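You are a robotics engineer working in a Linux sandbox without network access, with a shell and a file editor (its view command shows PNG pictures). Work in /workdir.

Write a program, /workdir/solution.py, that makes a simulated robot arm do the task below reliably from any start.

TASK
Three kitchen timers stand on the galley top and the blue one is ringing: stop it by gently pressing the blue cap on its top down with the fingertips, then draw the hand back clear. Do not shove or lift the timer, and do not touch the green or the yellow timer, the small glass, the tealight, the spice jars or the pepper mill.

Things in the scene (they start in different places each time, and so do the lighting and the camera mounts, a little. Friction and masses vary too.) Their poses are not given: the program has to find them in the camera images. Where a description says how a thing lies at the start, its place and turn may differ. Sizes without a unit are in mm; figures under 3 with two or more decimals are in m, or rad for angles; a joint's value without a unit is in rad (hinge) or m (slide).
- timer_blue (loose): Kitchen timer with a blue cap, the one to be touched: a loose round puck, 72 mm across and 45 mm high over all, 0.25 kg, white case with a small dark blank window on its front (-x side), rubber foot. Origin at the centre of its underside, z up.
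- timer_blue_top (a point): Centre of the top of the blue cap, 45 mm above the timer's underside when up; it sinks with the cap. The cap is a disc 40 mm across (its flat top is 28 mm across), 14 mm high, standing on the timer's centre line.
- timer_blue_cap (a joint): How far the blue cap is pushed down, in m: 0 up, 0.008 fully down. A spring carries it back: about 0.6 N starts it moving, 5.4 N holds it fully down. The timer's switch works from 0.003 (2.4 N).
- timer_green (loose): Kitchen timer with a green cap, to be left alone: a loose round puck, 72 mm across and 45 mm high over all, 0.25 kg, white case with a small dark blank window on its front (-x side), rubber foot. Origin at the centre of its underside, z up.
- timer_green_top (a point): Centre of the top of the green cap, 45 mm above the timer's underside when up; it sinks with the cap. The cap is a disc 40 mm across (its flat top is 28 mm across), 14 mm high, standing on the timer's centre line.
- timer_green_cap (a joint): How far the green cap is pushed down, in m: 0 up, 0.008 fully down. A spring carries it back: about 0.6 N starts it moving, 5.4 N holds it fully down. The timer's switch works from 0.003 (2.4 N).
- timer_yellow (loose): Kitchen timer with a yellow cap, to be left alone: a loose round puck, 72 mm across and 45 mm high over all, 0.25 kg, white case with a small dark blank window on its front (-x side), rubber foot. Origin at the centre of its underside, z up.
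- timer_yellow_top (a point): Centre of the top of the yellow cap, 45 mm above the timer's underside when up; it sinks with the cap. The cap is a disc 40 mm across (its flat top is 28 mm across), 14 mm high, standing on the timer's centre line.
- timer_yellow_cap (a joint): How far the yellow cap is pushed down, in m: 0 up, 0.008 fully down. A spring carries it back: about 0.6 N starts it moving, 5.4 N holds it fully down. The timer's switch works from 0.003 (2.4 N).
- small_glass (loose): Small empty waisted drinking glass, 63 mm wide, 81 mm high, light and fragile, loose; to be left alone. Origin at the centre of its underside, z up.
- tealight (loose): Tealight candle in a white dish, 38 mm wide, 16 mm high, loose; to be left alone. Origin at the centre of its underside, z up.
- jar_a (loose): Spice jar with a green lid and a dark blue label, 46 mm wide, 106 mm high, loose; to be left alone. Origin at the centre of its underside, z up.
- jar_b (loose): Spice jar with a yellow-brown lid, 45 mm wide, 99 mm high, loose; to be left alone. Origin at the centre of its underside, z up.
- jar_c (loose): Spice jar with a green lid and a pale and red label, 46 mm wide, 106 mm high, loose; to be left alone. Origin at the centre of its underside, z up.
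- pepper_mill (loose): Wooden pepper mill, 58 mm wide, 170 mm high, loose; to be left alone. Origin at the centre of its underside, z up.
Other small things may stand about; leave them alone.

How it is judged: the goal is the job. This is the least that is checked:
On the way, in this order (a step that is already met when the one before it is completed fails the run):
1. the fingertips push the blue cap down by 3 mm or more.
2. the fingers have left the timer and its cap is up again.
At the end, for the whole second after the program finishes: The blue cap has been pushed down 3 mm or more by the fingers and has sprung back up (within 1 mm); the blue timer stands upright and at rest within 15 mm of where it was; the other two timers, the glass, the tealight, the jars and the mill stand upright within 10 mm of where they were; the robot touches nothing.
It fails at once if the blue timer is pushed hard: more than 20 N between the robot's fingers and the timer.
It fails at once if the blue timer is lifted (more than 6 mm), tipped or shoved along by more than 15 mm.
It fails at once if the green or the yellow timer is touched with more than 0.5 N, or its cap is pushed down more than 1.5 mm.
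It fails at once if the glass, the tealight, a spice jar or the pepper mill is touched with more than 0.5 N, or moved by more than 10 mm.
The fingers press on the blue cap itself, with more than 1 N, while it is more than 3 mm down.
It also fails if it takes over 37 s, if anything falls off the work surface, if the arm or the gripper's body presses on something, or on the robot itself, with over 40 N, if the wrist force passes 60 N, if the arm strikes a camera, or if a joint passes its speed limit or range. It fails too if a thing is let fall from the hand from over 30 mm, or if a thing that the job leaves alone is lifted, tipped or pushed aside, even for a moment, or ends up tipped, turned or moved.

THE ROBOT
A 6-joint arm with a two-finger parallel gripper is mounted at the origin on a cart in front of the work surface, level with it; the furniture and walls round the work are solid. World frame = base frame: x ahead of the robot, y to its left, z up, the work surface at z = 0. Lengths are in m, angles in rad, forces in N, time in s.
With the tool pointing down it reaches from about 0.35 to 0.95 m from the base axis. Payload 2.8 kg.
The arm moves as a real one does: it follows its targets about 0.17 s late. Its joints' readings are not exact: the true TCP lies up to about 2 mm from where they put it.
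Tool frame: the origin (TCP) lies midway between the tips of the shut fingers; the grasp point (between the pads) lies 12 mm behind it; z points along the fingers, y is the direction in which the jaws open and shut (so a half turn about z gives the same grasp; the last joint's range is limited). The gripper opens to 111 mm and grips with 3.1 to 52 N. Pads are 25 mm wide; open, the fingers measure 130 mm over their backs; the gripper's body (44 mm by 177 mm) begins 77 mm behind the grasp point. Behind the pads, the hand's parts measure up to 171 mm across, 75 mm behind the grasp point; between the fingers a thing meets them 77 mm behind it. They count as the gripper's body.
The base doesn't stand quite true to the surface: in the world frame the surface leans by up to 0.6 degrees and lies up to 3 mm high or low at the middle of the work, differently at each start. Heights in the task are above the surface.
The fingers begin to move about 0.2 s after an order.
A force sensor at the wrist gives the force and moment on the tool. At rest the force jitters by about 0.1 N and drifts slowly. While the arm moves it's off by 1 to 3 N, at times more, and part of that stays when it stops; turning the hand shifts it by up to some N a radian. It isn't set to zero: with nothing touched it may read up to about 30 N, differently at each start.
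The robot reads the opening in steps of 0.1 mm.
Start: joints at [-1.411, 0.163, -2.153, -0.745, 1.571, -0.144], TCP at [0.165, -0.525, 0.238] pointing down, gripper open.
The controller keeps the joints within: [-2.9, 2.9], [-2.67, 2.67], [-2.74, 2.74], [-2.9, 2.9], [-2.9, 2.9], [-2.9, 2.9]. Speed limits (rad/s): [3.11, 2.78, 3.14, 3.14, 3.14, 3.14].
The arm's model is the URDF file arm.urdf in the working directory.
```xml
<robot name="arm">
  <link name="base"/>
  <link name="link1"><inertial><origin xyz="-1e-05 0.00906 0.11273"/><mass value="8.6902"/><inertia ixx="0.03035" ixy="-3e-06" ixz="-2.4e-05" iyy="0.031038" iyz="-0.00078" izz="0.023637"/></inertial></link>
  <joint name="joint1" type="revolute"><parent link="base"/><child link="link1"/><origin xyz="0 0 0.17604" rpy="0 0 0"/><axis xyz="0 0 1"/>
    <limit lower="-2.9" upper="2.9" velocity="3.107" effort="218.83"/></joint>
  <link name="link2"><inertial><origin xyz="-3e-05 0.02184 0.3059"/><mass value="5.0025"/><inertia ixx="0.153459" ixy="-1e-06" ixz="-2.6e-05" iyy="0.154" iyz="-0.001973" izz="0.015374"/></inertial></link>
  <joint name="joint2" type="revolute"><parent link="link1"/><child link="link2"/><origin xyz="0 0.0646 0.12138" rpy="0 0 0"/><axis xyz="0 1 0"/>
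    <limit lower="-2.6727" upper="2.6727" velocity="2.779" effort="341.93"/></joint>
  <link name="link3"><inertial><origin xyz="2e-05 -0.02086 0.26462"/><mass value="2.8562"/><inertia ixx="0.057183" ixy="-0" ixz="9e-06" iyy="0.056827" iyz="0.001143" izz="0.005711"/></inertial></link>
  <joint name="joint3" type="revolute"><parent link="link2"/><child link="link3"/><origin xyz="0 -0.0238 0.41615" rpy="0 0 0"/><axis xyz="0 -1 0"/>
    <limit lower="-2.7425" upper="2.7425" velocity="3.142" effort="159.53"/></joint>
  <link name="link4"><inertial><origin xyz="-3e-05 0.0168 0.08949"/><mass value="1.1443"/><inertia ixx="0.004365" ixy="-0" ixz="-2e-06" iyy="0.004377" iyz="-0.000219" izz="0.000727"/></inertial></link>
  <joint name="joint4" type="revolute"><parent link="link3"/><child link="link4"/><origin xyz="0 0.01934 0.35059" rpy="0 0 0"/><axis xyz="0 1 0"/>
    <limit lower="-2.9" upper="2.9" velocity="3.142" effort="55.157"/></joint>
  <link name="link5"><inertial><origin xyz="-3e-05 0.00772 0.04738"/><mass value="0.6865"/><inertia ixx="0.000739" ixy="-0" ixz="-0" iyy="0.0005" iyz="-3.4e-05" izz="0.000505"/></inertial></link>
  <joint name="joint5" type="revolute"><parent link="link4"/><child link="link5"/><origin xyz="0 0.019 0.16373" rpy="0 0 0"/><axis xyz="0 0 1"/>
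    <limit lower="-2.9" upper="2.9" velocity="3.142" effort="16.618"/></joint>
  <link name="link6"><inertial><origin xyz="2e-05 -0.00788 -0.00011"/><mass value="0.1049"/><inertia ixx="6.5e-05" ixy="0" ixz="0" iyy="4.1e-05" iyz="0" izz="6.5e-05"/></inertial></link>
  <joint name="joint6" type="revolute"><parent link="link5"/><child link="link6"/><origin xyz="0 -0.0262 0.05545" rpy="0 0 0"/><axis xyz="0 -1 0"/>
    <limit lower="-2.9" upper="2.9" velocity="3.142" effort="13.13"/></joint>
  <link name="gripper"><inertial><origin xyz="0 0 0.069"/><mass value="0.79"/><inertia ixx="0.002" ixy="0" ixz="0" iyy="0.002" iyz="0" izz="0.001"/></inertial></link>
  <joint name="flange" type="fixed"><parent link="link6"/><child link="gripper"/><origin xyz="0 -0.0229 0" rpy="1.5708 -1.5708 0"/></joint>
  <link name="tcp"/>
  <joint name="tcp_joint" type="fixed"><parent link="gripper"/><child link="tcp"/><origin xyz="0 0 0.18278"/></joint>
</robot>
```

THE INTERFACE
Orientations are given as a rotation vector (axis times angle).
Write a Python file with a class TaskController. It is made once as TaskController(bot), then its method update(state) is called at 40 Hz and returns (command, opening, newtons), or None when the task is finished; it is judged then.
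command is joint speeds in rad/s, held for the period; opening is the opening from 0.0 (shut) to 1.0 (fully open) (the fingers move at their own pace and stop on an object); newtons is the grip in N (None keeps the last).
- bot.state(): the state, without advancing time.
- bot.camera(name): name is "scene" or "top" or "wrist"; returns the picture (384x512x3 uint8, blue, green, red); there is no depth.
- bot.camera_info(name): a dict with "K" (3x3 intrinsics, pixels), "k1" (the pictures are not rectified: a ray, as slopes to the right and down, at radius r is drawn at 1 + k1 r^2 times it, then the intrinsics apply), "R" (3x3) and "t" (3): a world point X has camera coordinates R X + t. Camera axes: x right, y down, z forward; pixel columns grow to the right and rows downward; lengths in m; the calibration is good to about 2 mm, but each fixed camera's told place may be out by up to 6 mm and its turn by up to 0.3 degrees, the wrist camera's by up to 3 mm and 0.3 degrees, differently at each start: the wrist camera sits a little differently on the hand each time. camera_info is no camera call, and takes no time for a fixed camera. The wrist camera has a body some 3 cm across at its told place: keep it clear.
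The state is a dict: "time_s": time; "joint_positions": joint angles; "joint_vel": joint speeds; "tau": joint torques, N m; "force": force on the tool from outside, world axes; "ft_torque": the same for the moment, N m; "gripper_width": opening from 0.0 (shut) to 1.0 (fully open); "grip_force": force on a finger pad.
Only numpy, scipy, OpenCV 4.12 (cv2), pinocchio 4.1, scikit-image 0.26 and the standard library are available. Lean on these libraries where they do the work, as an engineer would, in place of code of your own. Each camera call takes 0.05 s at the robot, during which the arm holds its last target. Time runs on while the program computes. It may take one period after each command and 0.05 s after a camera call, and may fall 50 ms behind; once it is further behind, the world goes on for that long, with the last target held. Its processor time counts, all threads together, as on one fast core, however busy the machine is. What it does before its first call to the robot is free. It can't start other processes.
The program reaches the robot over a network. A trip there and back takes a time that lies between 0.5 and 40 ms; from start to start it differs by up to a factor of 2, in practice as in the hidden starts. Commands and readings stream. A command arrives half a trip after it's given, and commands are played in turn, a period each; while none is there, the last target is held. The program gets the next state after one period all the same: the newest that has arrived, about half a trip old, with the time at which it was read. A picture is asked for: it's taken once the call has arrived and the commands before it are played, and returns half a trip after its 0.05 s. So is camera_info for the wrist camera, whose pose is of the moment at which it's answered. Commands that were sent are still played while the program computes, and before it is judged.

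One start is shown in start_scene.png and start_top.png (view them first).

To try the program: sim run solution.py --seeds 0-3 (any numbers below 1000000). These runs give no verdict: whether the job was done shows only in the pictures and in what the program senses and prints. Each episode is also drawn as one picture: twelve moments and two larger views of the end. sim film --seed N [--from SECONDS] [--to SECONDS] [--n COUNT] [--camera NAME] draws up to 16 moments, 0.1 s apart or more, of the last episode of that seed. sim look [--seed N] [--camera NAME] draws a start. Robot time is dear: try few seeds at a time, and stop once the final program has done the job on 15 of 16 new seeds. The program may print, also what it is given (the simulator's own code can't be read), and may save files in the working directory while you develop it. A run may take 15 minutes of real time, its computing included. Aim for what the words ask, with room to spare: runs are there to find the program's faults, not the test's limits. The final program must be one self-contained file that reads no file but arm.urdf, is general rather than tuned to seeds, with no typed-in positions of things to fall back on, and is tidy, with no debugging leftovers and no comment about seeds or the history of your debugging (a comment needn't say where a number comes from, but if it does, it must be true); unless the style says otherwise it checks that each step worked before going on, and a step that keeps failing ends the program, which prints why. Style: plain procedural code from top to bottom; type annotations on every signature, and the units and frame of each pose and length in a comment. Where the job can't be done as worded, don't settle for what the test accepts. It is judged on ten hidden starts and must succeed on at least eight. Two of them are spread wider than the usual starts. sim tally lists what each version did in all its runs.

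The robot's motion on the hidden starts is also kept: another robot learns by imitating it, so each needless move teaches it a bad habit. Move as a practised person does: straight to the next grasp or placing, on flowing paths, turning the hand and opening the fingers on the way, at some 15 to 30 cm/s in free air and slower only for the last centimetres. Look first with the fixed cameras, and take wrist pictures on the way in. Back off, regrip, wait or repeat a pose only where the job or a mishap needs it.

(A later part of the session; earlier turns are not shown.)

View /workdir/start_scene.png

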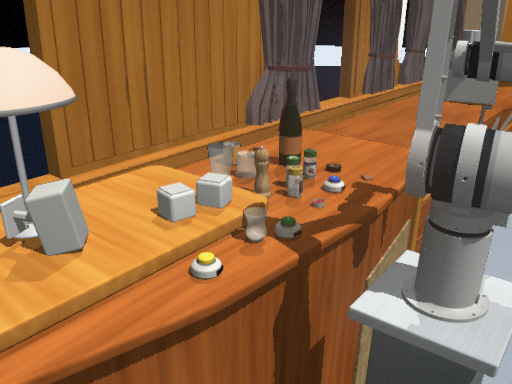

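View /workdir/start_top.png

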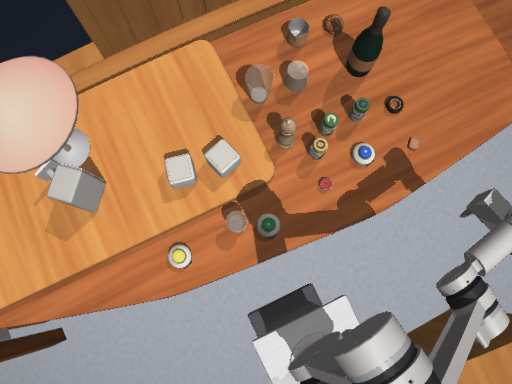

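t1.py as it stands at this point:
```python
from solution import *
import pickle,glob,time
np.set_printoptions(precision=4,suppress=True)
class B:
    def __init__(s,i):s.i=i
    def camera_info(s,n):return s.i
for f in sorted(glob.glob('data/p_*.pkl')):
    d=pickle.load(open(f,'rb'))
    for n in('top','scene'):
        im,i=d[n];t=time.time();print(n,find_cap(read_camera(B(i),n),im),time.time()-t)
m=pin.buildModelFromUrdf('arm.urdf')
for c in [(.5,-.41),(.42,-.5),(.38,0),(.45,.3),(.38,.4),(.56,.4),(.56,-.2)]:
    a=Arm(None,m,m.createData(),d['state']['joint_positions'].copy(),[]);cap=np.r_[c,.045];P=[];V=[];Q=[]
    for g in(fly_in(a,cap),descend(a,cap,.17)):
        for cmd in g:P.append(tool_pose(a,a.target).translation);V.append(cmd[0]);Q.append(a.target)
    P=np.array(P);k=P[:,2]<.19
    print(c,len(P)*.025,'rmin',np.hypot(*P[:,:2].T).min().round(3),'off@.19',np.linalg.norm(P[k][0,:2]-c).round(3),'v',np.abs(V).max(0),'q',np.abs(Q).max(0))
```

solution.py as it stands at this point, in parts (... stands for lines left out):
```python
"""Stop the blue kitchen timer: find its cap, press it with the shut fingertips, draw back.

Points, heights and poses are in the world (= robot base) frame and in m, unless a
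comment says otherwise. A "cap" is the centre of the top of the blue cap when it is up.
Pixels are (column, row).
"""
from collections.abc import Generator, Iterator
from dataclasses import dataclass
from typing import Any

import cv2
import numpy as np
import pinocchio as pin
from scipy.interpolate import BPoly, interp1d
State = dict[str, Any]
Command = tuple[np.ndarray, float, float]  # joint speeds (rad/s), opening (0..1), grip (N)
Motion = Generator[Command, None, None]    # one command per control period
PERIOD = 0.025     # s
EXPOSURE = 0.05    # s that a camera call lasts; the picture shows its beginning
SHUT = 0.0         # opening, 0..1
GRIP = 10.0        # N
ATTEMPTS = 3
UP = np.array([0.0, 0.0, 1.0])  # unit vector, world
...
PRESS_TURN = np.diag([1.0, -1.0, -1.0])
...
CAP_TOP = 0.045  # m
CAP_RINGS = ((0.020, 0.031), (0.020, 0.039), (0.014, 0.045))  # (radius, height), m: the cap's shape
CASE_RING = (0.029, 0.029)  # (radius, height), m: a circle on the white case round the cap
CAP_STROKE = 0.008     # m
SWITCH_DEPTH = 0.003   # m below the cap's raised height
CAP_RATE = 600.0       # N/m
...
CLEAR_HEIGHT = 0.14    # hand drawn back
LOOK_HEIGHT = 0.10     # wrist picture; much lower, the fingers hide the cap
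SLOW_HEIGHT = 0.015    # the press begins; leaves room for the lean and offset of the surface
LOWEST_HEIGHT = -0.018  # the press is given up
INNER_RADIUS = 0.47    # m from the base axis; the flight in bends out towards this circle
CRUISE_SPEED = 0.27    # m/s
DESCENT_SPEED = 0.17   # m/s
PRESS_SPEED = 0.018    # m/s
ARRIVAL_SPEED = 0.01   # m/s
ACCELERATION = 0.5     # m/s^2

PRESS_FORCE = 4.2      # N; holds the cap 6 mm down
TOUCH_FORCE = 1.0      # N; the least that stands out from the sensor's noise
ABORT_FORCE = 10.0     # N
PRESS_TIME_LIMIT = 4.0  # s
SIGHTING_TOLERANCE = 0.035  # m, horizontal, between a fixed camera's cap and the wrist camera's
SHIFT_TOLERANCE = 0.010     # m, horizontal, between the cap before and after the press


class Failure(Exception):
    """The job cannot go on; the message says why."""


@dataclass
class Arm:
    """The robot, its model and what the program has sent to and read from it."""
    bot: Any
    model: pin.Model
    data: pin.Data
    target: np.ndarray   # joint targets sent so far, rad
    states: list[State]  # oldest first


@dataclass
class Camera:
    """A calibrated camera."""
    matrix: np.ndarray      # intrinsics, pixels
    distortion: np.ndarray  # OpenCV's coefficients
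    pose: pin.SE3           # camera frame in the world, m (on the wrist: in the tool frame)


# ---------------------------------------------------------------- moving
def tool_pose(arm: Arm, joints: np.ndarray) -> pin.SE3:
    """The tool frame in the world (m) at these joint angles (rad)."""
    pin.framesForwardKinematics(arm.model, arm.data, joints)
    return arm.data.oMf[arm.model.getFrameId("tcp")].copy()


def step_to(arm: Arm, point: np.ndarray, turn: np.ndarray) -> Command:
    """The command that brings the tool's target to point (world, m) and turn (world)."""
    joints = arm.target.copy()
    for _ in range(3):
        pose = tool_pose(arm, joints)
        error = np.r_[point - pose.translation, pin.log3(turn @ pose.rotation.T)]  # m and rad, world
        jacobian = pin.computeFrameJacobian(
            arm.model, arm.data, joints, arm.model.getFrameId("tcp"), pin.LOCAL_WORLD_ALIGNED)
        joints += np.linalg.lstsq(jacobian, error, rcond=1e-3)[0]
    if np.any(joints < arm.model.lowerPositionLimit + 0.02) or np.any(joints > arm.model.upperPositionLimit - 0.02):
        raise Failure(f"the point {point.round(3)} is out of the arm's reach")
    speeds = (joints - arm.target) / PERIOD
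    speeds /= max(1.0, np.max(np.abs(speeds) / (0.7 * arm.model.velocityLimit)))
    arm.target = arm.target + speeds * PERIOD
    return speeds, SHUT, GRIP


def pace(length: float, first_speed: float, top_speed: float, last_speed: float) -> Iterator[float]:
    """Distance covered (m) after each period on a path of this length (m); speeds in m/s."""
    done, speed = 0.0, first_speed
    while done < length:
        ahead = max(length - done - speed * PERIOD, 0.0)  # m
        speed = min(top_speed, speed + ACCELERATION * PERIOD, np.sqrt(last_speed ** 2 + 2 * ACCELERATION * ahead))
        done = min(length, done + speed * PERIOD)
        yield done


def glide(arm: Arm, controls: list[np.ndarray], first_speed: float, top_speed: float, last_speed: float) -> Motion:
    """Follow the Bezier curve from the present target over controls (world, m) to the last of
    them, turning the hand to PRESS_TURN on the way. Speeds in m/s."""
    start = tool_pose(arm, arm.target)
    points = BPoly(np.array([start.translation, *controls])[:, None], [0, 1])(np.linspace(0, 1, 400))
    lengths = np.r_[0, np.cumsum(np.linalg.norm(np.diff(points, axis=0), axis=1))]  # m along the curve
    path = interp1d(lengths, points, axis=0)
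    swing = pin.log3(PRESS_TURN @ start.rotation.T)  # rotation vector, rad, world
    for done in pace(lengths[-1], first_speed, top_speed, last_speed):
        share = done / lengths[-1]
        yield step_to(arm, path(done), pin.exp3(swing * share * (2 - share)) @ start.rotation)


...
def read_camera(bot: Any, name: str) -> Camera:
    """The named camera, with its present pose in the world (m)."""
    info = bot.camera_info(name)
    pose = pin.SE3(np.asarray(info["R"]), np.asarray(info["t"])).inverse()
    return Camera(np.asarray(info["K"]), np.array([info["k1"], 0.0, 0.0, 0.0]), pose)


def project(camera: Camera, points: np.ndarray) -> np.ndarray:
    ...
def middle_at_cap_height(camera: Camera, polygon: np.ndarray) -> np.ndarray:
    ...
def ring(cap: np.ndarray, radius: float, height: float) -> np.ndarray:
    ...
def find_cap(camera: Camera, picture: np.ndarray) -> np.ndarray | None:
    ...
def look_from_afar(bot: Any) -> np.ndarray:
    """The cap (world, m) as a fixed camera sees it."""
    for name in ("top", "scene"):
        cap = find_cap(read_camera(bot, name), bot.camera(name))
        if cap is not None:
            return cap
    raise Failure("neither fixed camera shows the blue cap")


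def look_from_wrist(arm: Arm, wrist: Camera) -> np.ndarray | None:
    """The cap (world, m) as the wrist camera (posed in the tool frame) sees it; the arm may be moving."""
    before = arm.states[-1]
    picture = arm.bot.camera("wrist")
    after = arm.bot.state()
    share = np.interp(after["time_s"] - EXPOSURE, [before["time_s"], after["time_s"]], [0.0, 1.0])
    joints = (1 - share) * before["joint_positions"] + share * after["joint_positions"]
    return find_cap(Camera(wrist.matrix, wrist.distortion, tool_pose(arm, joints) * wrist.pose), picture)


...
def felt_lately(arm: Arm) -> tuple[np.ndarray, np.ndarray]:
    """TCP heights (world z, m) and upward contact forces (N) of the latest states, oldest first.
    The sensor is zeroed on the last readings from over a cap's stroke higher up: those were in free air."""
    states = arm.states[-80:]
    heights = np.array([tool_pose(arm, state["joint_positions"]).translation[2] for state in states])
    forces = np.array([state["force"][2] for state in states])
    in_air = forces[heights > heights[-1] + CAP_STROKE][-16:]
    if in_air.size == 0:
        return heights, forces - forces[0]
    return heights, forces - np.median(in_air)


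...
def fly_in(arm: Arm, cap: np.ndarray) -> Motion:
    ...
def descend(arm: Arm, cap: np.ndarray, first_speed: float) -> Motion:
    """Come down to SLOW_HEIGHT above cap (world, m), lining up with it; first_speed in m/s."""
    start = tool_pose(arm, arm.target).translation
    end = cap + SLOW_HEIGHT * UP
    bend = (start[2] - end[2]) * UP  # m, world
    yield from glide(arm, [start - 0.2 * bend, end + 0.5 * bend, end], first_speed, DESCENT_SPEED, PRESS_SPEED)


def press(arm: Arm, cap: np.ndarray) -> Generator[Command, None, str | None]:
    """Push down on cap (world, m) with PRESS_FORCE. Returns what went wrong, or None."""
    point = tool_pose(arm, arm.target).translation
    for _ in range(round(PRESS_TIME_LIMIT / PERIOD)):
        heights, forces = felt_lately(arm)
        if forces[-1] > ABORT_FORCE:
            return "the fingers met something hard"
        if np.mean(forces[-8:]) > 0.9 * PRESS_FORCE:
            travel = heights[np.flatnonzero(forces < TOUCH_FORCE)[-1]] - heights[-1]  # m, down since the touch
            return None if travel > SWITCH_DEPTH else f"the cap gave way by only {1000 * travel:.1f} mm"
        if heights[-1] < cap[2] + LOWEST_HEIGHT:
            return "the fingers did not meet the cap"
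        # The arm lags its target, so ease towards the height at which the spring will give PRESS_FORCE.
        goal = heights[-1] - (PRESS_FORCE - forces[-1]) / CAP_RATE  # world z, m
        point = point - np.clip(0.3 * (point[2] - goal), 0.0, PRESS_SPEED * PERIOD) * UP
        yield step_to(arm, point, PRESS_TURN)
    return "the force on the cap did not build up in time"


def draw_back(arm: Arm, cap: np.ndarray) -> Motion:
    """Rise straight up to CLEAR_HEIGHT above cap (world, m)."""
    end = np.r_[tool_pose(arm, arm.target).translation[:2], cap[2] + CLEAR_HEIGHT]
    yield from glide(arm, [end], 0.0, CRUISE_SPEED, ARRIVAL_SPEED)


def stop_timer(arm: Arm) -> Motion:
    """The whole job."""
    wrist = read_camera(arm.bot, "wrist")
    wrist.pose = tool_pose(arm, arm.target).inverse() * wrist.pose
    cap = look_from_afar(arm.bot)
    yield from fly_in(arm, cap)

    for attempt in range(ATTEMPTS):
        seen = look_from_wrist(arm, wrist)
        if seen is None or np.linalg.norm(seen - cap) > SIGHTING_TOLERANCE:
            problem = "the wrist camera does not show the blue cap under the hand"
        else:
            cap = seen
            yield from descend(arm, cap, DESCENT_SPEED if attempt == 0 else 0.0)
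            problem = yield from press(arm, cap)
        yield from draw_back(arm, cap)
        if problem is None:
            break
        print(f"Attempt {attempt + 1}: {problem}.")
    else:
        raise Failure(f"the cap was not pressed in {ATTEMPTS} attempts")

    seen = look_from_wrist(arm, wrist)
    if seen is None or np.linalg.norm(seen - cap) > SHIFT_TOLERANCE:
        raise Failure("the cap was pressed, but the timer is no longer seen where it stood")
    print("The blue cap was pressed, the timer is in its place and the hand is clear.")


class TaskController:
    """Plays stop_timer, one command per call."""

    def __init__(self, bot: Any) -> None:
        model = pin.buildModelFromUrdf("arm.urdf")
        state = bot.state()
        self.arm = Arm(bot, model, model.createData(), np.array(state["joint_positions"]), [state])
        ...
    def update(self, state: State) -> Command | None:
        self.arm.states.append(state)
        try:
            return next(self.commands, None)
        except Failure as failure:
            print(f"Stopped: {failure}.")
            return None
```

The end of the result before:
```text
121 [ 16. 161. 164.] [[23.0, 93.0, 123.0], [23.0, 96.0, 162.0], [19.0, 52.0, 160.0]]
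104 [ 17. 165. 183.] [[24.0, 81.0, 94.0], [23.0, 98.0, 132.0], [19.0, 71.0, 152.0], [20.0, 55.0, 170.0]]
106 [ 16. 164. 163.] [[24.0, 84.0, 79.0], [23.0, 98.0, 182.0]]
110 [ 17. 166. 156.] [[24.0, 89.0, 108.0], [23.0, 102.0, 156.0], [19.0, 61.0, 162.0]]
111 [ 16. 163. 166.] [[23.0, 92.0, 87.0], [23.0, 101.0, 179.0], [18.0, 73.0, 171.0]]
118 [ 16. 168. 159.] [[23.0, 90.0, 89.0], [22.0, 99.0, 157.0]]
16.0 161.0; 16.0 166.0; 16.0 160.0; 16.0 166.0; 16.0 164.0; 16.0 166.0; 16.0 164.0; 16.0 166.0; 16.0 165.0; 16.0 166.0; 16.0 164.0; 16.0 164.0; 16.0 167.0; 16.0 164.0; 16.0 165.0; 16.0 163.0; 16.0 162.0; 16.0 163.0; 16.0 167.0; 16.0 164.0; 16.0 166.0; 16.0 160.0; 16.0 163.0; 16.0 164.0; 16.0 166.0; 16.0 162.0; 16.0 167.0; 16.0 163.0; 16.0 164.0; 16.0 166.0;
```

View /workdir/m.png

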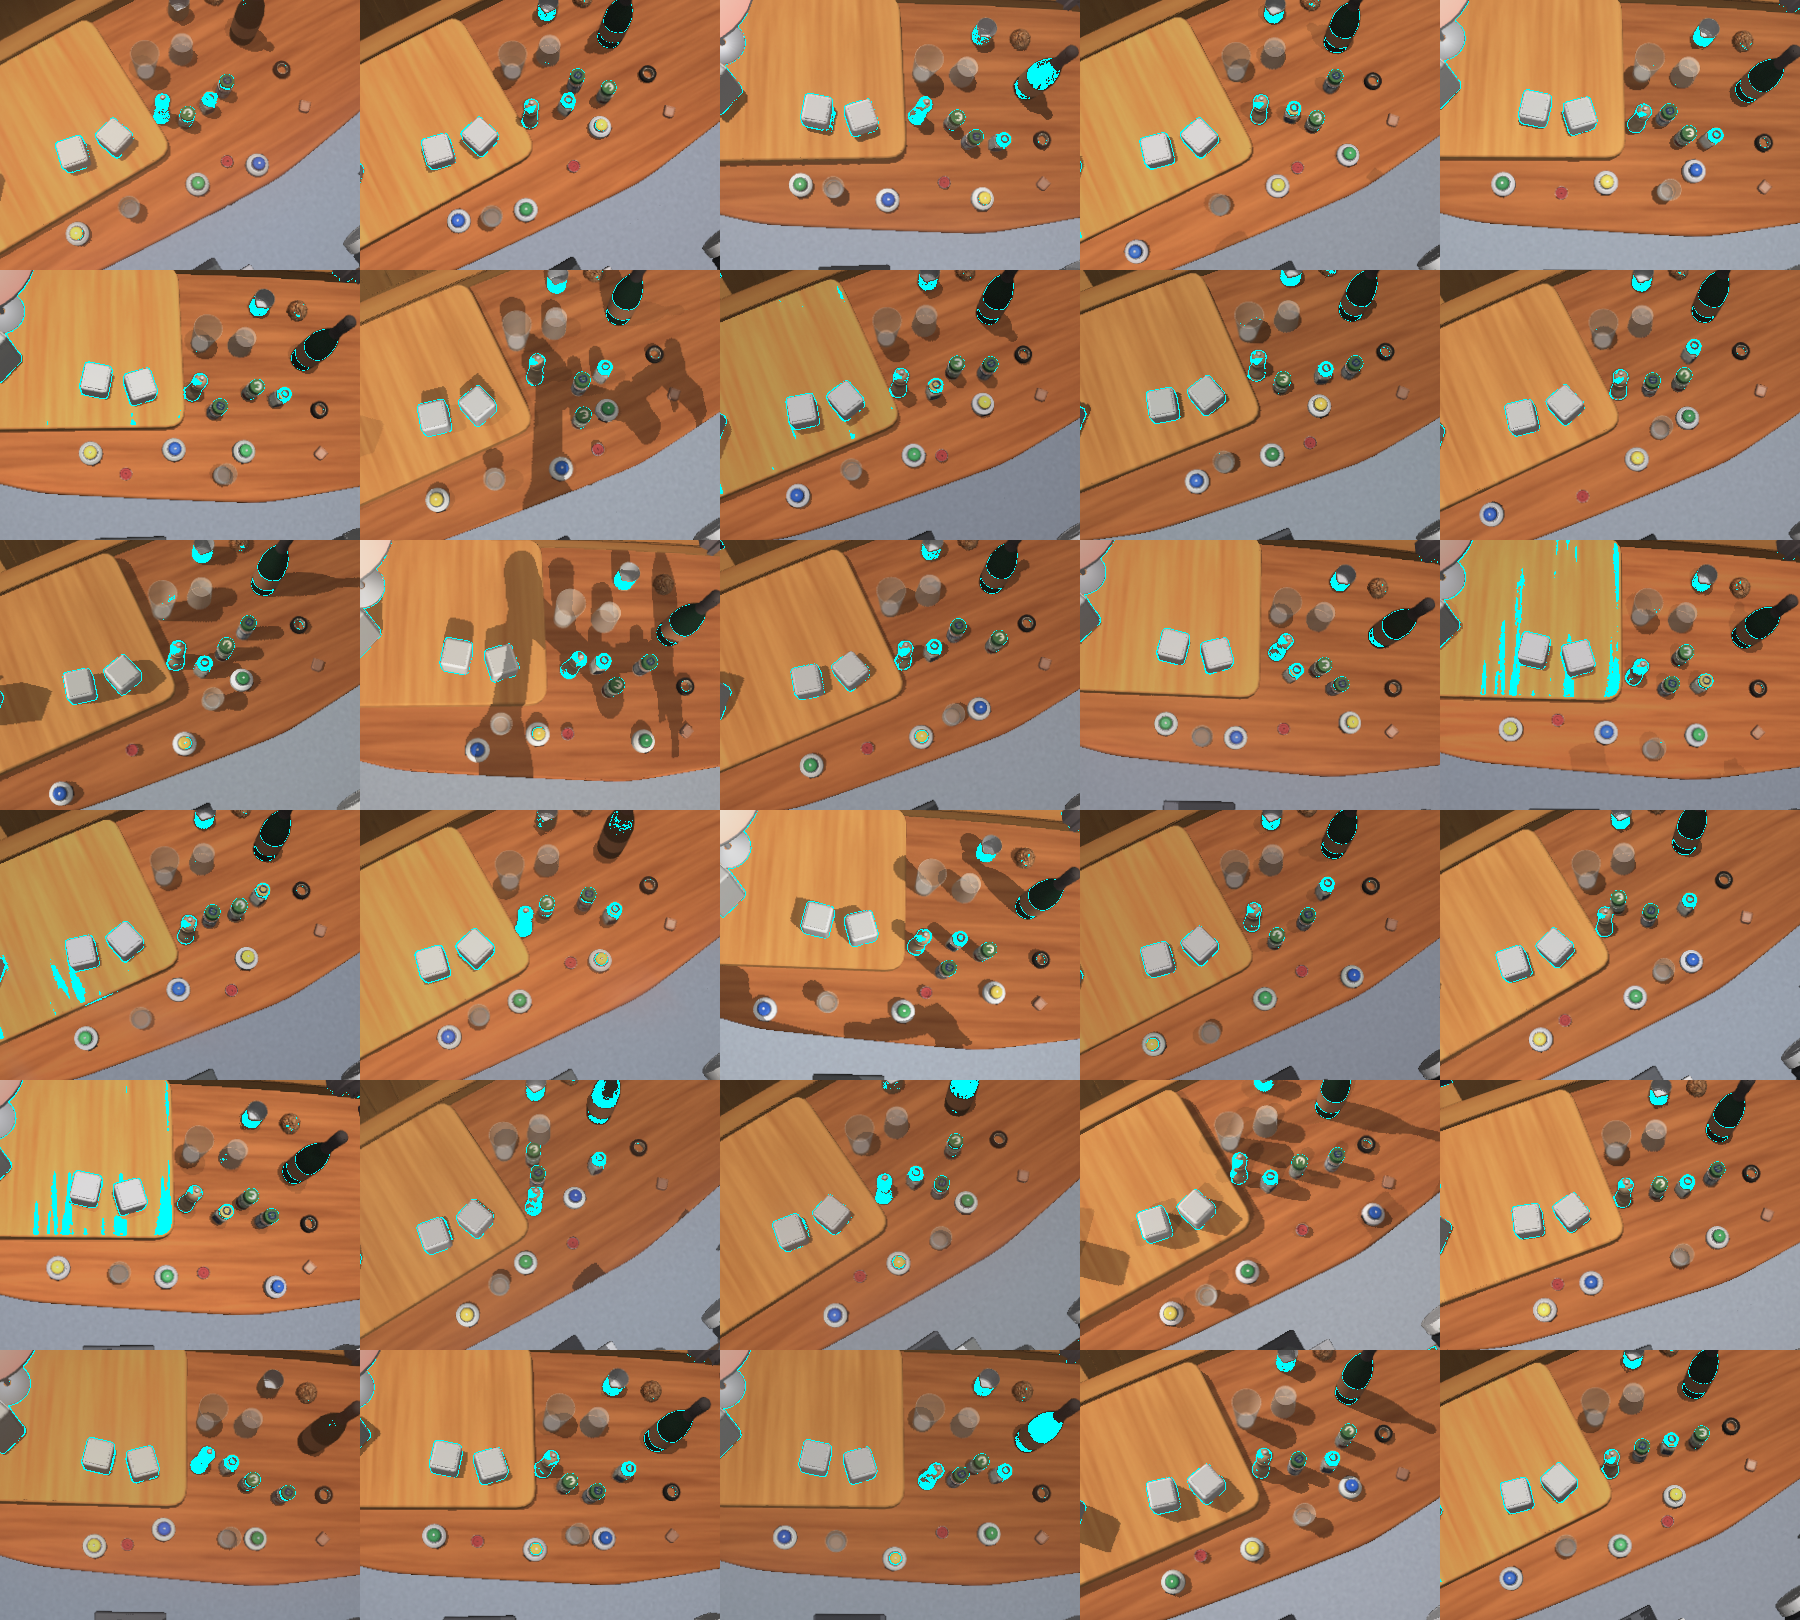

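```bash
cd /workdir; cat > solution.py <<'E'
"""Stop the blue kitchen timer: find its cap, press it with the shut fingertips, draw back.

Points, heights and poses are in the world (= robot base) frame and in m, unless a
comment says otherwise. A "cap" is the centre of the top of the blue cap when it is up,
a "foot" the centre of a thing's underside. Pixels are (column, row).
"""
from collections.abc import Generator, Iterator
from dataclasses import dataclass
from typing import Any

import cv2
import numpy as np
import pinocchio as pin
from scipy.interpolate import BPoly, interp1d

State = dict[str, Any]
Command = tuple[np.ndarray, float, float]  # joint speeds (rad/s), opening (0..1), grip (N)
Motion = Generator[Command, None, None]    # one command per control period
Shape = tuple[tuple[float, float], ...]    # circles round a thing's axis: (radius, height above its foot), m

PERIOD = 0.025   # s
EXPOSURE = 0.05  # s that a camera call lasts; the picture shows its beginning
SHUT = 0.0       # opening, 0..1
GRIP = 10.0      # N
ATTEMPTS = 3
UP = np.array([0.0, 0.0, 1.0])  # unit vector, world

# The timer and the pepper mill.
CAP_SHAPE: Shape = ((0.020, 0.031), (0.020, 0.039), (0.014, 0.045))
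CASE_CIRCLE: Shape = ((0.029, 0.029),)   # on the white case
COUNTER_CIRCLE: Shape = ((0.055, 0.0),)  # on the counter round the timer
CAP_TOP = 0.045       # m above the timer's foot
CAP_STROKE = 0.008    # m, along the timer's axis
SWITCH_DEPTH = 0.003  # m, along the timer's axis
CAP_RATE = 600.0      # N/m
MILL_RADIUS = 0.029   # m
MILL_SHAPE: Shape = ((MILL_RADIUS, 0.0), (0.024, 0.135), (0.012, 0.160))

# The hand and the arm.
BODY_HALF_SIZE = np.array([0.022, 0.089])  # m, along tool x and y
WRIST_LENGTH = 0.23      # m along tool z, from the wrist's axes to the TCP
UPRIGHT_RADIUS = 0.41    # m from the base axis; nearer in, the hand leans to keep the elbow in range
FLIGHT_RADIUS = 0.50     # m from the base axis; the flight in bends out towards this circle
WANTED_CLEARANCE = 0.035  # m, horizontal, between the hand's body and the mill

# Heights of the TCP above the cap, m, along world z.
CLEAR_HEIGHT = 0.14     # hand drawn back
LOOK_HEIGHT = 0.10      # wrist picture; much lower, the fingers hide the cap
SLOW_HEIGHT = 0.015     # the press begins; leaves room for the lean and offset of the surface
LOWEST_HEIGHT = -0.018  # the press is given up

CRUISE_SPEED = 0.27   # m/s
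DESCENT_SPEED = 0.17  # m/s
PRESS_SPEED = 0.018   # m/s
ARRIVAL_SPEED = 0.01  # m/s
ACCELERATION = 0.5    # m/s^2

PRESS_FORCE = 4.2       # N; holds the cap 6 mm down
TOUCH_FORCE = 1.0       # N; the least that stands out from the sensor's noise
ABORT_FORCE = 10.0      # N
PRESS_TIME_LIMIT = 4.0  # s

SIGHTING_TOLERANCE = 0.035  # m, horizontal, between a fixed camera's cap and the wrist camera's
SHIFT_TOLERANCE = 0.010     # m, horizontal, between the cap before and after the press


class Failure(Exception):
    """The job cannot go on; the message says why."""


@dataclass
class Arm:
    """The robot, its model and what the program has sent to and read from it."""
    bot: Any
    model: pin.Model
    data: pin.Data
    target: np.ndarray   # joint targets sent so far, rad
    states: list[State]  # oldest first


@dataclass
class Camera:
    """A calibrated camera."""
    matrix: np.ndarray      # intrinsics, pixels
    distortion: np.ndarray  # OpenCV's coefficients
    pose: pin.SE3           # camera frame in the world, m (on the wrist: in the tool frame)


# ---------------------------------------------------------------- moving

def tool_pose(arm: Arm, joints: np.ndarray) -> pin.SE3:
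    """The tool frame in the world (m) at these joint angles (rad)."""
    pin.framesForwardKinematics(arm.model, arm.data, joints)
    return arm.data.oMf[arm.model.getFrameId("tcp")].copy()


def step_to(arm: Arm, point: np.ndarray, turn: np.ndarray) -> Command:
    """The command that brings the tool's target to point (world, m) and turn (rotation matrix, world)."""
    joints = arm.target.copy()
    for _ in range(3):
        pose = tool_pose(arm, joints)
        error = np.r_[point - pose.translation, pin.log3(turn @ pose.rotation.T)]  # m and rad, world
        jacobian = pin.computeFrameJacobian(
            arm.model, arm.data, joints, arm.model.getFrameId("tcp"), pin.LOCAL_WORLD_ALIGNED)
        joints += np.linalg.lstsq(jacobian, error, rcond=1e-3)[0]
    if np.any(np.abs(joints) > arm.model.upperPositionLimit - 0.01):
        raise Failure(f"the point {point.round(3)} is out of the arm's reach")
    speeds = (joints - arm.target) / PERIOD
    speeds /= max(1.0, np.max(np.abs(speeds) / (0.8 * arm.model.velocityLimit)))
    arm.target = arm.target + speeds * PERIOD
    return speeds, SHUT, GRIP


def pace(length: float, first_speed: float, top_speed: float, last_speed: float) -> Iterator[float]:
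    """Distance covered (m) after each period on a path of this length (m); speeds in m/s."""
    done, speed = 0.0, first_speed
    while done < length:
        ahead = max(length - done - speed * PERIOD, 0.0)  # m
        speed = min(top_speed, speed + ACCELERATION * PERIOD, np.sqrt(last_speed ** 2 + 2 * ACCELERATION * ahead))
        done = min(length, done + speed * PERIOD)
        yield done


def glide(arm: Arm, controls: list[np.ndarray], turn: np.ndarray,
          first_speed: float, top_speed: float, last_speed: float) -> Motion:
    """Follow the Bezier curve from the present target over controls (world, m) to the last of them,
    bringing the tool to turn (rotation matrix, world) on the way. Speeds in m/s."""
    start = tool_pose(arm, arm.target)
    points = BPoly(np.array([start.translation, *controls])[:, None], [0, 1])(np.linspace(0, 1, 400))
    lengths = np.r_[0, np.cumsum(np.linalg.norm(np.diff(points, axis=0), axis=1))]  # m along the curve
    path = interp1d(lengths, points, axis=0)
    swing = pin.log3(turn @ start.rotation.T)  # rotation vector, rad, world
    for done in pace(lengths[-1], first_speed, top_speed, last_speed):
        share = done / lengths[-1]
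        yield step_to(arm, path(done), pin.exp3(swing * share * (2 - share)) @ start.rotation)


# ---------------------------------------------------------------- seeing

def read_camera(bot: Any, name: str) -> Camera:
    """The named camera, with its present pose in the world (m)."""
    info = bot.camera_info(name)
    pose = pin.SE3(np.asarray(info["R"]), np.asarray(info["t"])).inverse()
    return Camera(np.asarray(info["K"]), np.array([info["k1"], 0.0, 0.0, 0.0]), pose)


def project(camera: Camera, shape: Shape, foot: np.ndarray) -> np.ndarray:
    """The pixels at which the circles of shape are drawn when it stands at foot (world, m)."""
    angles = np.linspace(0, 2 * np.pi, 36, endpoint=False)
    spokes = np.c_[np.cos(angles), np.sin(angles), np.zeros_like(angles)]  # unit vectors, world
    points = np.vstack([foot + radius * spokes + height * UP for radius, height in shape])  # world, m
    local = (points - camera.pose.translation) @ camera.pose.rotation  # camera frame, m
    pixels = cv2.projectPoints(local, np.zeros(3), np.zeros(3), camera.matrix, camera.distortion)[0]
    return pixels.reshape(-1, 2).astype(np.float32)


def sample(camera: Camera, picture: np.ndarray, shape: Shape, foot: np.ndarray) -> np.ndarray:
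    """The picture's values along the circles of shape when it stands at foot (world, m)."""
    return cv2.remap(picture, project(camera, shape, foot)[None], None, cv2.INTER_NEAREST)[0]


def middle_of(camera: Camera, polygon: np.ndarray, height: float) -> np.ndarray:
    """The point (world, m) at height (world z, m) that is drawn at the centroid of polygon (pixels)."""
    moments = cv2.moments(polygon)
    pixel = np.array([[[moments["m10"], moments["m01"]]]]) / moments["m00"]
    slopes = cv2.undistortPoints(pixel, camera.matrix, camera.distortion).ravel()
    ray = camera.pose.rotation @ np.r_[slopes, 1.0]  # world
    return camera.pose.translation + ray * (height - camera.pose.translation[2]) / ray[2]


def match_shape(camera: Camera, mask: np.ndarray, shape: Shape) -> list[np.ndarray]:
    """The feet (world, m) at which shape, standing on the counter, fits a patch of mask; best fit first."""
    height = np.mean([height for _, height in shape])  # m above the counter
    matches = []
    for contour in cv2.findContours(mask, cv2.RETR_EXTERNAL, cv2.CHAIN_APPROX_SIMPLE)[0]:
        if cv2.contourArea(contour) < 20:
            continue
        patch = cv2.convexHull(contour).astype(np.float32)
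        middle = middle_of(camera, patch, height)
        foot = middle - height * UP
        for _ in range(3):  # slide the shape until its outline is centred on the patch
            outline = cv2.convexHull(project(camera, shape, foot))
            if cv2.contourArea(outline) < 20:
                break
            foot = foot + middle - middle_of(camera, outline, height)
        shared = cv2.intersectConvexConvex(patch, outline)[0]
        fit = shared / (cv2.contourArea(patch) + cv2.contourArea(outline) - shared)
        if fit > 0.5:
            matches.append((fit, foot))
    return [foot for _, foot in sorted(matches, key=lambda match: -match[0])]


def find_cap(camera: Camera, picture: np.ndarray) -> np.ndarray | None:
    """The cap (world, m): a blue patch of the right outline with a white case round it."""
    hsv = cv2.cvtColor(picture, cv2.COLOR_BGR2HSV)
    for foot in match_shape(camera, cv2.inRange(hsv, (100, 110, 40), (128, 255, 255)), CAP_SHAPE):
        _, saturation, value = sample(camera, hsv, CASE_CIRCLE, foot).T
        if np.mean((saturation < 90) & (value > 60)) > 0.5:
            return foot + CAP_TOP * UP
    return None


def find_mills(camera: Camera, picture: np.ndarray, cap: np.ndarray) -> list[np.ndarray]:
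    """The feet (world, m) of all that may be the pepper mill: its wood is paler and yellower than
    the counter round cap (world, m). Ratios of colours are compared, so light and shade drop out."""
    blue, green, red = cv2.split(np.log(cv2.GaussianBlur(picture.astype(np.float32), (3, 3), 0) + 1))
    tones = np.dstack([blue - red, 2 * green - red - blue])  # paleness, yellowness
    tones -= np.median(sample(camera, tones, COUNTER_CIRCLE, cap - CAP_TOP * UP), axis=0)
    wood = cv2.inRange(tones, (0.3, 0.03), (0.8, 0.25))
    wood = cv2.morphologyEx(wood, cv2.MORPH_OPEN, cv2.getStructuringElement(cv2.MORPH_ELLIPSE, (5, 5)))
    return match_shape(camera, wood, MILL_SHAPE)


def look_from_afar(bot: Any) -> tuple[np.ndarray, list[np.ndarray]]:
    """The cap and the possible feet of the mill (world, m) as a fixed camera sees them."""
    for name in ("top", "scene"):
        camera, picture = read_camera(bot, name), bot.camera(name)
        cap = find_cap(camera, picture)
        if cap is not None:
            return cap, find_mills(camera, picture, cap)
    raise Failure("neither fixed camera shows the blue cap")


def look_from_wrist(arm: Arm, wrist: Camera) -> np.ndarray | None:
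    """The cap (world, m) as the wrist camera (posed in the tool frame) sees it; the arm may be moving."""
    before = arm.states[-1]
    picture = arm.bot.camera("wrist")
    after = arm.bot.state()
    share = np.interp(after["time_s"] - EXPOSURE, [before["time_s"], after["time_s"]], [0.0, 1.0])
    joints = (1 - share) * before["joint_positions"] + share * after["joint_positions"]
    return find_cap(Camera(wrist.matrix, wrist.distortion, tool_pose(arm, joints) * wrist.pose), picture)


# ---------------------------------------------------------------- feeling

def felt_lately(arm: Arm) -> tuple[np.ndarray, np.ndarray]:
    """TCP heights (world z, m) and upward contact forces (N) of the latest states, oldest first.
    The sensor is zeroed on the last readings from over a cap's stroke higher up: those were in free air."""
    states = arm.states[-round(1.5 * PRESS_TIME_LIMIT / PERIOD):]
    heights = np.array([tool_pose(arm, state["joint_positions"]).translation[2] for state in states])
    forces = np.array([state["force"][2] for state in states])
    return heights, forces - np.median(forces[heights > heights[-1] + CAP_STROKE][-16:])


# ---------------------------------------------------------------- planning

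def clearance(cap: np.ndarray, turn: np.ndarray, mill: np.ndarray, wrist: Camera) -> float:
    """The horizontal gap (m) between the mill standing at mill (world, m) and the hand that presses
    cap (world, m) with turn (rotation matrix, world). The wrist camera rides just higher than the
    mill, so only its centre is kept off the mill's axis."""
    axis = (turn.T @ np.r_[mill[:2] - cap[:2], 0.0])[:2]  # the mill's axis, tool x and y, m
    body_gap = np.linalg.norm(np.maximum(np.abs(axis) - BODY_HALF_SIZE, 0.0)) - MILL_RADIUS
    return min(body_gap, np.linalg.norm(axis - wrist.pose.translation[:2]))


def choose_turn(cap: np.ndarray, mills: list[np.ndarray], wrist: Camera) -> np.ndarray:
    """The tool's turn (rotation matrix, world) for pressing cap (world, m): fingers down and tool x
    away from the base, twisted by the least that keeps the hand clear of mills (feet, world, m)."""
    lean = max(0.0, UPRIGHT_RADIUS - np.linalg.norm(cap[:2])) / WRIST_LENGTH  # rad, tips towards the base
    untwisted = pin.rpy.rpyToMatrix(np.pi, lean, np.arctan2(cap[1], cap[0]))
    turns = [untwisted @ pin.exp3(np.radians(twist) * UP) for twist in sorted(range(-90, 91, 5), key=abs)]
    gaps = [min([WANTED_CLEARANCE] + [clearance(cap, turn, mill, wrist) for mill in mills]) for turn in turns]
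    return turns[int(np.argmax(gaps))]


# ---------------------------------------------------------------- the steps

def fly_in(arm: Arm, cap: np.ndarray, turn: np.ndarray) -> Motion:
    """Fly over everything and curve down to LOOK_HEIGHT above cap (world, m), bringing the tool to turn (world)."""
    start = tool_pose(arm, arm.target).translation
    above = np.r_[cap[:2], start[2]]
    via = (start + above) / 2
    via[:2] *= max(1.0, FLIGHT_RADIUS / np.linalg.norm(via[:2]))
    yield from glide(arm, [via, above, cap + LOOK_HEIGHT * UP], turn, 0.0, CRUISE_SPEED, DESCENT_SPEED)


def descend(arm: Arm, cap: np.ndarray, first_speed: float) -> Motion:
    """Come down to SLOW_HEIGHT above cap (world, m), lining up with it; first_speed in m/s."""
    start = tool_pose(arm, arm.target)
    end = cap + SLOW_HEIGHT * UP
    drop = (start.translation[2] - end[2]) * UP  # m, world
    controls = [start.translation - 0.2 * drop, end + 0.5 * drop, end]
    yield from glide(arm, controls, start.rotation, first_speed, DESCENT_SPEED, PRESS_SPEED)


def press(arm: Arm, cap: np.ndarray) -> Generator[Command, None, str | None]:
    """Push down on cap (world, m) with PRESS_FORCE. Returns what went wrong, or None."""
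    start = tool_pose(arm, arm.target)
    point = start.translation
    for _ in range(round(PRESS_TIME_LIMIT / PERIOD)):
        heights, forces = felt_lately(arm)
        if forces[-1] > ABORT_FORCE:
            return "the fingers met something hard"
        if np.mean(forces[-8:]) > 0.9 * PRESS_FORCE:
            travel = heights[forces < TOUCH_FORCE][-1] - heights[-1]  # m down since the touch
            return None if travel > SWITCH_DEPTH else f"the cap gave way by only {1000 * travel:.1f} mm"
        if heights[-1] < cap[2] + LOWEST_HEIGHT:
            return "the fingers did not meet the cap"
        # The arm lags its target, so ease towards the height at which the spring will give PRESS_FORCE.
        goal = heights[-1] - (PRESS_FORCE - forces[-1]) / CAP_RATE  # world z, m
        point = point - np.clip(0.3 * (point[2] - goal), 0.0, PRESS_SPEED * PERIOD) * UP
        yield step_to(arm, point, start.rotation)
    return "the force on the cap did not build up in time"


def draw_back(arm: Arm, cap: np.ndarray) -> Motion:
    """Rise straight up to CLEAR_HEIGHT above cap (world, m)."""
    start = tool_pose(arm, arm.target)
    end = np.r_[start.translation[:2], cap[2] + CLEAR_HEIGHT]
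    if end[2] - start.translation[2] > 0.001:
        yield from glide(arm, [end], start.rotation, 0.0, CRUISE_SPEED, ARRIVAL_SPEED)


def stop_timer(arm: Arm) -> Motion:
    """The whole job."""
    wrist = read_camera(arm.bot, "wrist")
    wrist.pose = tool_pose(arm, arm.target).inverse() * wrist.pose
    cap, mills = look_from_afar(arm.bot)
    yield from fly_in(arm, cap, choose_turn(cap, mills, wrist))

    for attempt in range(ATTEMPTS):
        seen = look_from_wrist(arm, wrist)
        if seen is None or np.linalg.norm(seen - cap) > SIGHTING_TOLERANCE:
            problem = "the wrist camera does not show the blue cap under the hand"
        else:
            cap = seen
            yield from descend(arm, cap, DESCENT_SPEED if attempt == 0 else 0.0)
            problem = yield from press(arm, cap)
        yield from draw_back(arm, cap)
        if problem is None:
            break
        print(f"Attempt {attempt + 1}: {problem}.")
    else:
        raise Failure(f"the cap was not pressed in {ATTEMPTS} attempts")

    seen = look_from_wrist(arm, wrist)
    if seen is None or np.linalg.norm(seen - cap) > SHIFT_TOLERANCE:
        raise Failure("the cap was pressed, but the timer is no longer seen where it stood")
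    print("The blue cap was pressed, the timer is in its place and the hand is clear.")


class TaskController:
    """Plays stop_timer, one command per call."""

    def __init__(self, bot: Any) -> None:
        model = pin.buildModelFromUrdf("arm.urdf")
        state = bot.state()
        self.arm = Arm(bot, model, model.createData(), np.array(state["joint_positions"]), [state])
        self.commands = stop_timer(self.arm)

    def update(self, state: State) -> Command | None:
        self.arm.states.append(state)
        try:
            return next(self.commands, None)
        except Failure as failure:
            print(f"Stopped: {failure}.")
            return None
E
cat > t1.py <<'E'
from solution import *
import pickle,glob,time
np.set_printoptions(precision=3,suppress=True,linewidth=200)
class B:
    def __init__(s,i):s.i=i
    def camera_info(s,n):return s.i
D=[pickle.load(open(f,'rb')) for f in sorted(glob.glob('data/p_*.pkl'))];d=D[0]
m=pin.buildModelFromUrdf('arm.urdf');q0=d['state']['joint_positions']
a=Arm(None,m,m.createData(),q0.copy(),[]);w=read_camera(B(d['wrist'][1]),'');w.pose=tool_pose(a,q0).inverse()*w.pose
for c,ml in [((.5,-.41),(.65,-.17)),((.42,-.5),(.65,-.17)),((.37,0),(.65,-.17)),((.40,0),(.65,-.17)),((.45,.3),(.65,-.17)),((.38,.4),(.65,-.17)),((.56,-.3),(.6,-.18)),((.56,-.27),(.58,-.18)),((.52,-.17),(.62,-.17)),((.52,-.1),(.6,-.17)),((.52,-.25),(.6,-.17))]:
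    a=Arm(None,m,m.createData(),q0.copy(),[]);cap=np.r_[c,.045];P=[];V=[];Q=[];R=choose_turn(cap,[np.r_[ml,0]],w)
    for g in(fly_in(a,cap,R),descend(a,cap-.03*UP,.17)):
        for cmd in g:P.append(tool_pose(a,a.target).translation);V.append(cmd[0]);Q.append(a.target)
    P=np.array(P);k=P[:,2]<.18
    print(c,'gap %.3f yaw %.0f T %.2f'%(clearance(cap,R,np.r_[ml,0],w),np.degrees(np.arctan2(R[1,0],R[0,0])),len(P)*.025),'rmin',np.hypot(*P[:,:2].T).min().round(3),'off@.18',np.linalg.norm(P[k][0,:2]-c).round(3),'v',np.abs(V).max(0),'q',np.abs(Q).max(0))
o=[]
for im,i in [(cv2.imread(f'pics/look_{k}.png'),d['top'][1]) for k in range(14,42)]+[x['top'] for x in D]:
    c=read_camera(B(i),'');t=time.time();p=find_cap(c,im);M=find_mills(c,im,p);print(len(M),'%.3f'%(time.time()-t),end='; ');im=im.copy()
    for f in M:cv2.polylines(im,[cv2.convexHull(project(c,MILL_SHAPE,f)).round().astype('i4')],1,(255,255,0))
    o.append(im[30:300,100:460])
cv2.imwrite('m.png',np.vstack([np.hstack(o[i:i+5]) for i in range(0,30,5)]))
E
python3 t1.py
```

View /workdir/m.png

```text
(0.5, -0.41) gap 0.163 yaw -39 T 2.65 rmin 0.549 off@.18 0.008 v [0.493 0.533 0.246 0.501 0.    0.204] q [1.411 0.794 2.154 1.204 1.571 0.23 ]
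(0.42, -0.5) gap 0.282 yaw -50 T 2.30 rmin 0.55 off@.18 0.007 v [0.469 0.553 0.29  0.524 0.    0.153] q [1.411 0.8   2.154 1.19  1.571 0.186]
(0.37, 0) gap 0.237 yaw 0 T 3.43 rmin 0.369 off@.18 0.02 v [0.645 0.904 0.284 0.999 0.103 0.506] q [1.411 0.59  2.681 1.529 1.571 0.52 ]
(0.4, 0) gap 0.213 yaw -0 T 3.48 rmin 0.395 off@.18 0.017 v [0.651 0.931 0.281 1.041 0.026 0.527] q [1.411 0.724 2.689 1.794 1.571 0.54 ]
(0.45, 0.3) gap 0.390 yaw 34 T 4.58 rmin 0.404 off@.18 0.028 v [0.674 0.571 0.335 0.596 0.    0.582] q [1.411 0.721 2.517 1.453 1.571 0.656]
(0.38, 0.4) gap 0.511 yaw 46 T 4.90 rmin 0.377 off@.18 0.026 v [0.722 0.568 0.365 0.576 0.    0.631] q [1.411 0.725 2.57  1.426 1.571 0.728]
(0.56, -0.3) gap 0.038 yaw -63 T 3.00 rmin 0.537 off@.18 0.011 v [0.505 0.53  0.246 0.492 0.    0.4  ] q [1.411 0.784 2.188 1.229 1.571 0.486]
(0.56, -0.27) gap 0.037 yaw -86 T 3.05 rmin 0.53 off@.18 0.012 v [0.512 0.536 0.23  0.509 0.    0.699] q [1.411 0.772 2.208 1.26  1.571 0.92 ]
(0.52, -0.17) gap 0.037 yaw 2 T 3.18 rmin 0.493 off@.18 0.015 v [0.549 0.584 0.223 0.636 0.    0.66 ] q [1.411 0.723 2.309 1.437 1.571 0.636]
(0.52, -0.1) gap 0.041 yaw -11 T 3.38 rmin 0.479 off@.18 0.014 v [0.565 0.594 0.243 0.665 0.    0.407] q [1.411 0.717 2.347 1.482 1.571 0.416]
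(0.52, -0.25) gap 0.041 yaw 9 T 2.98 rmin 0.516 off@.18 0.012 v [0.526 0.563 0.161 0.589 0.    0.863] q [1.411 0.739 2.248 1.364 1.571 0.816]
1 0.009; 1 0.004; 2 0.005; 1 0.004; 1 0.004; 1 0.004; 1 0.004; 1 0.004; 1 0.004; 1 0.004; 1 0.004; 1 0.005; 1 0.004; 1 0.005; 1 0.004; 1 0.004; 1 0.004; 1 0.004; 1 0.004; 1 0.004; 1 0.005; 2 0.005; 2 0.005; 1 0.004; 1 0.005; 1 0.004; 1 0.004; 2 0.004; 1 0.004; 1 0.005;
```

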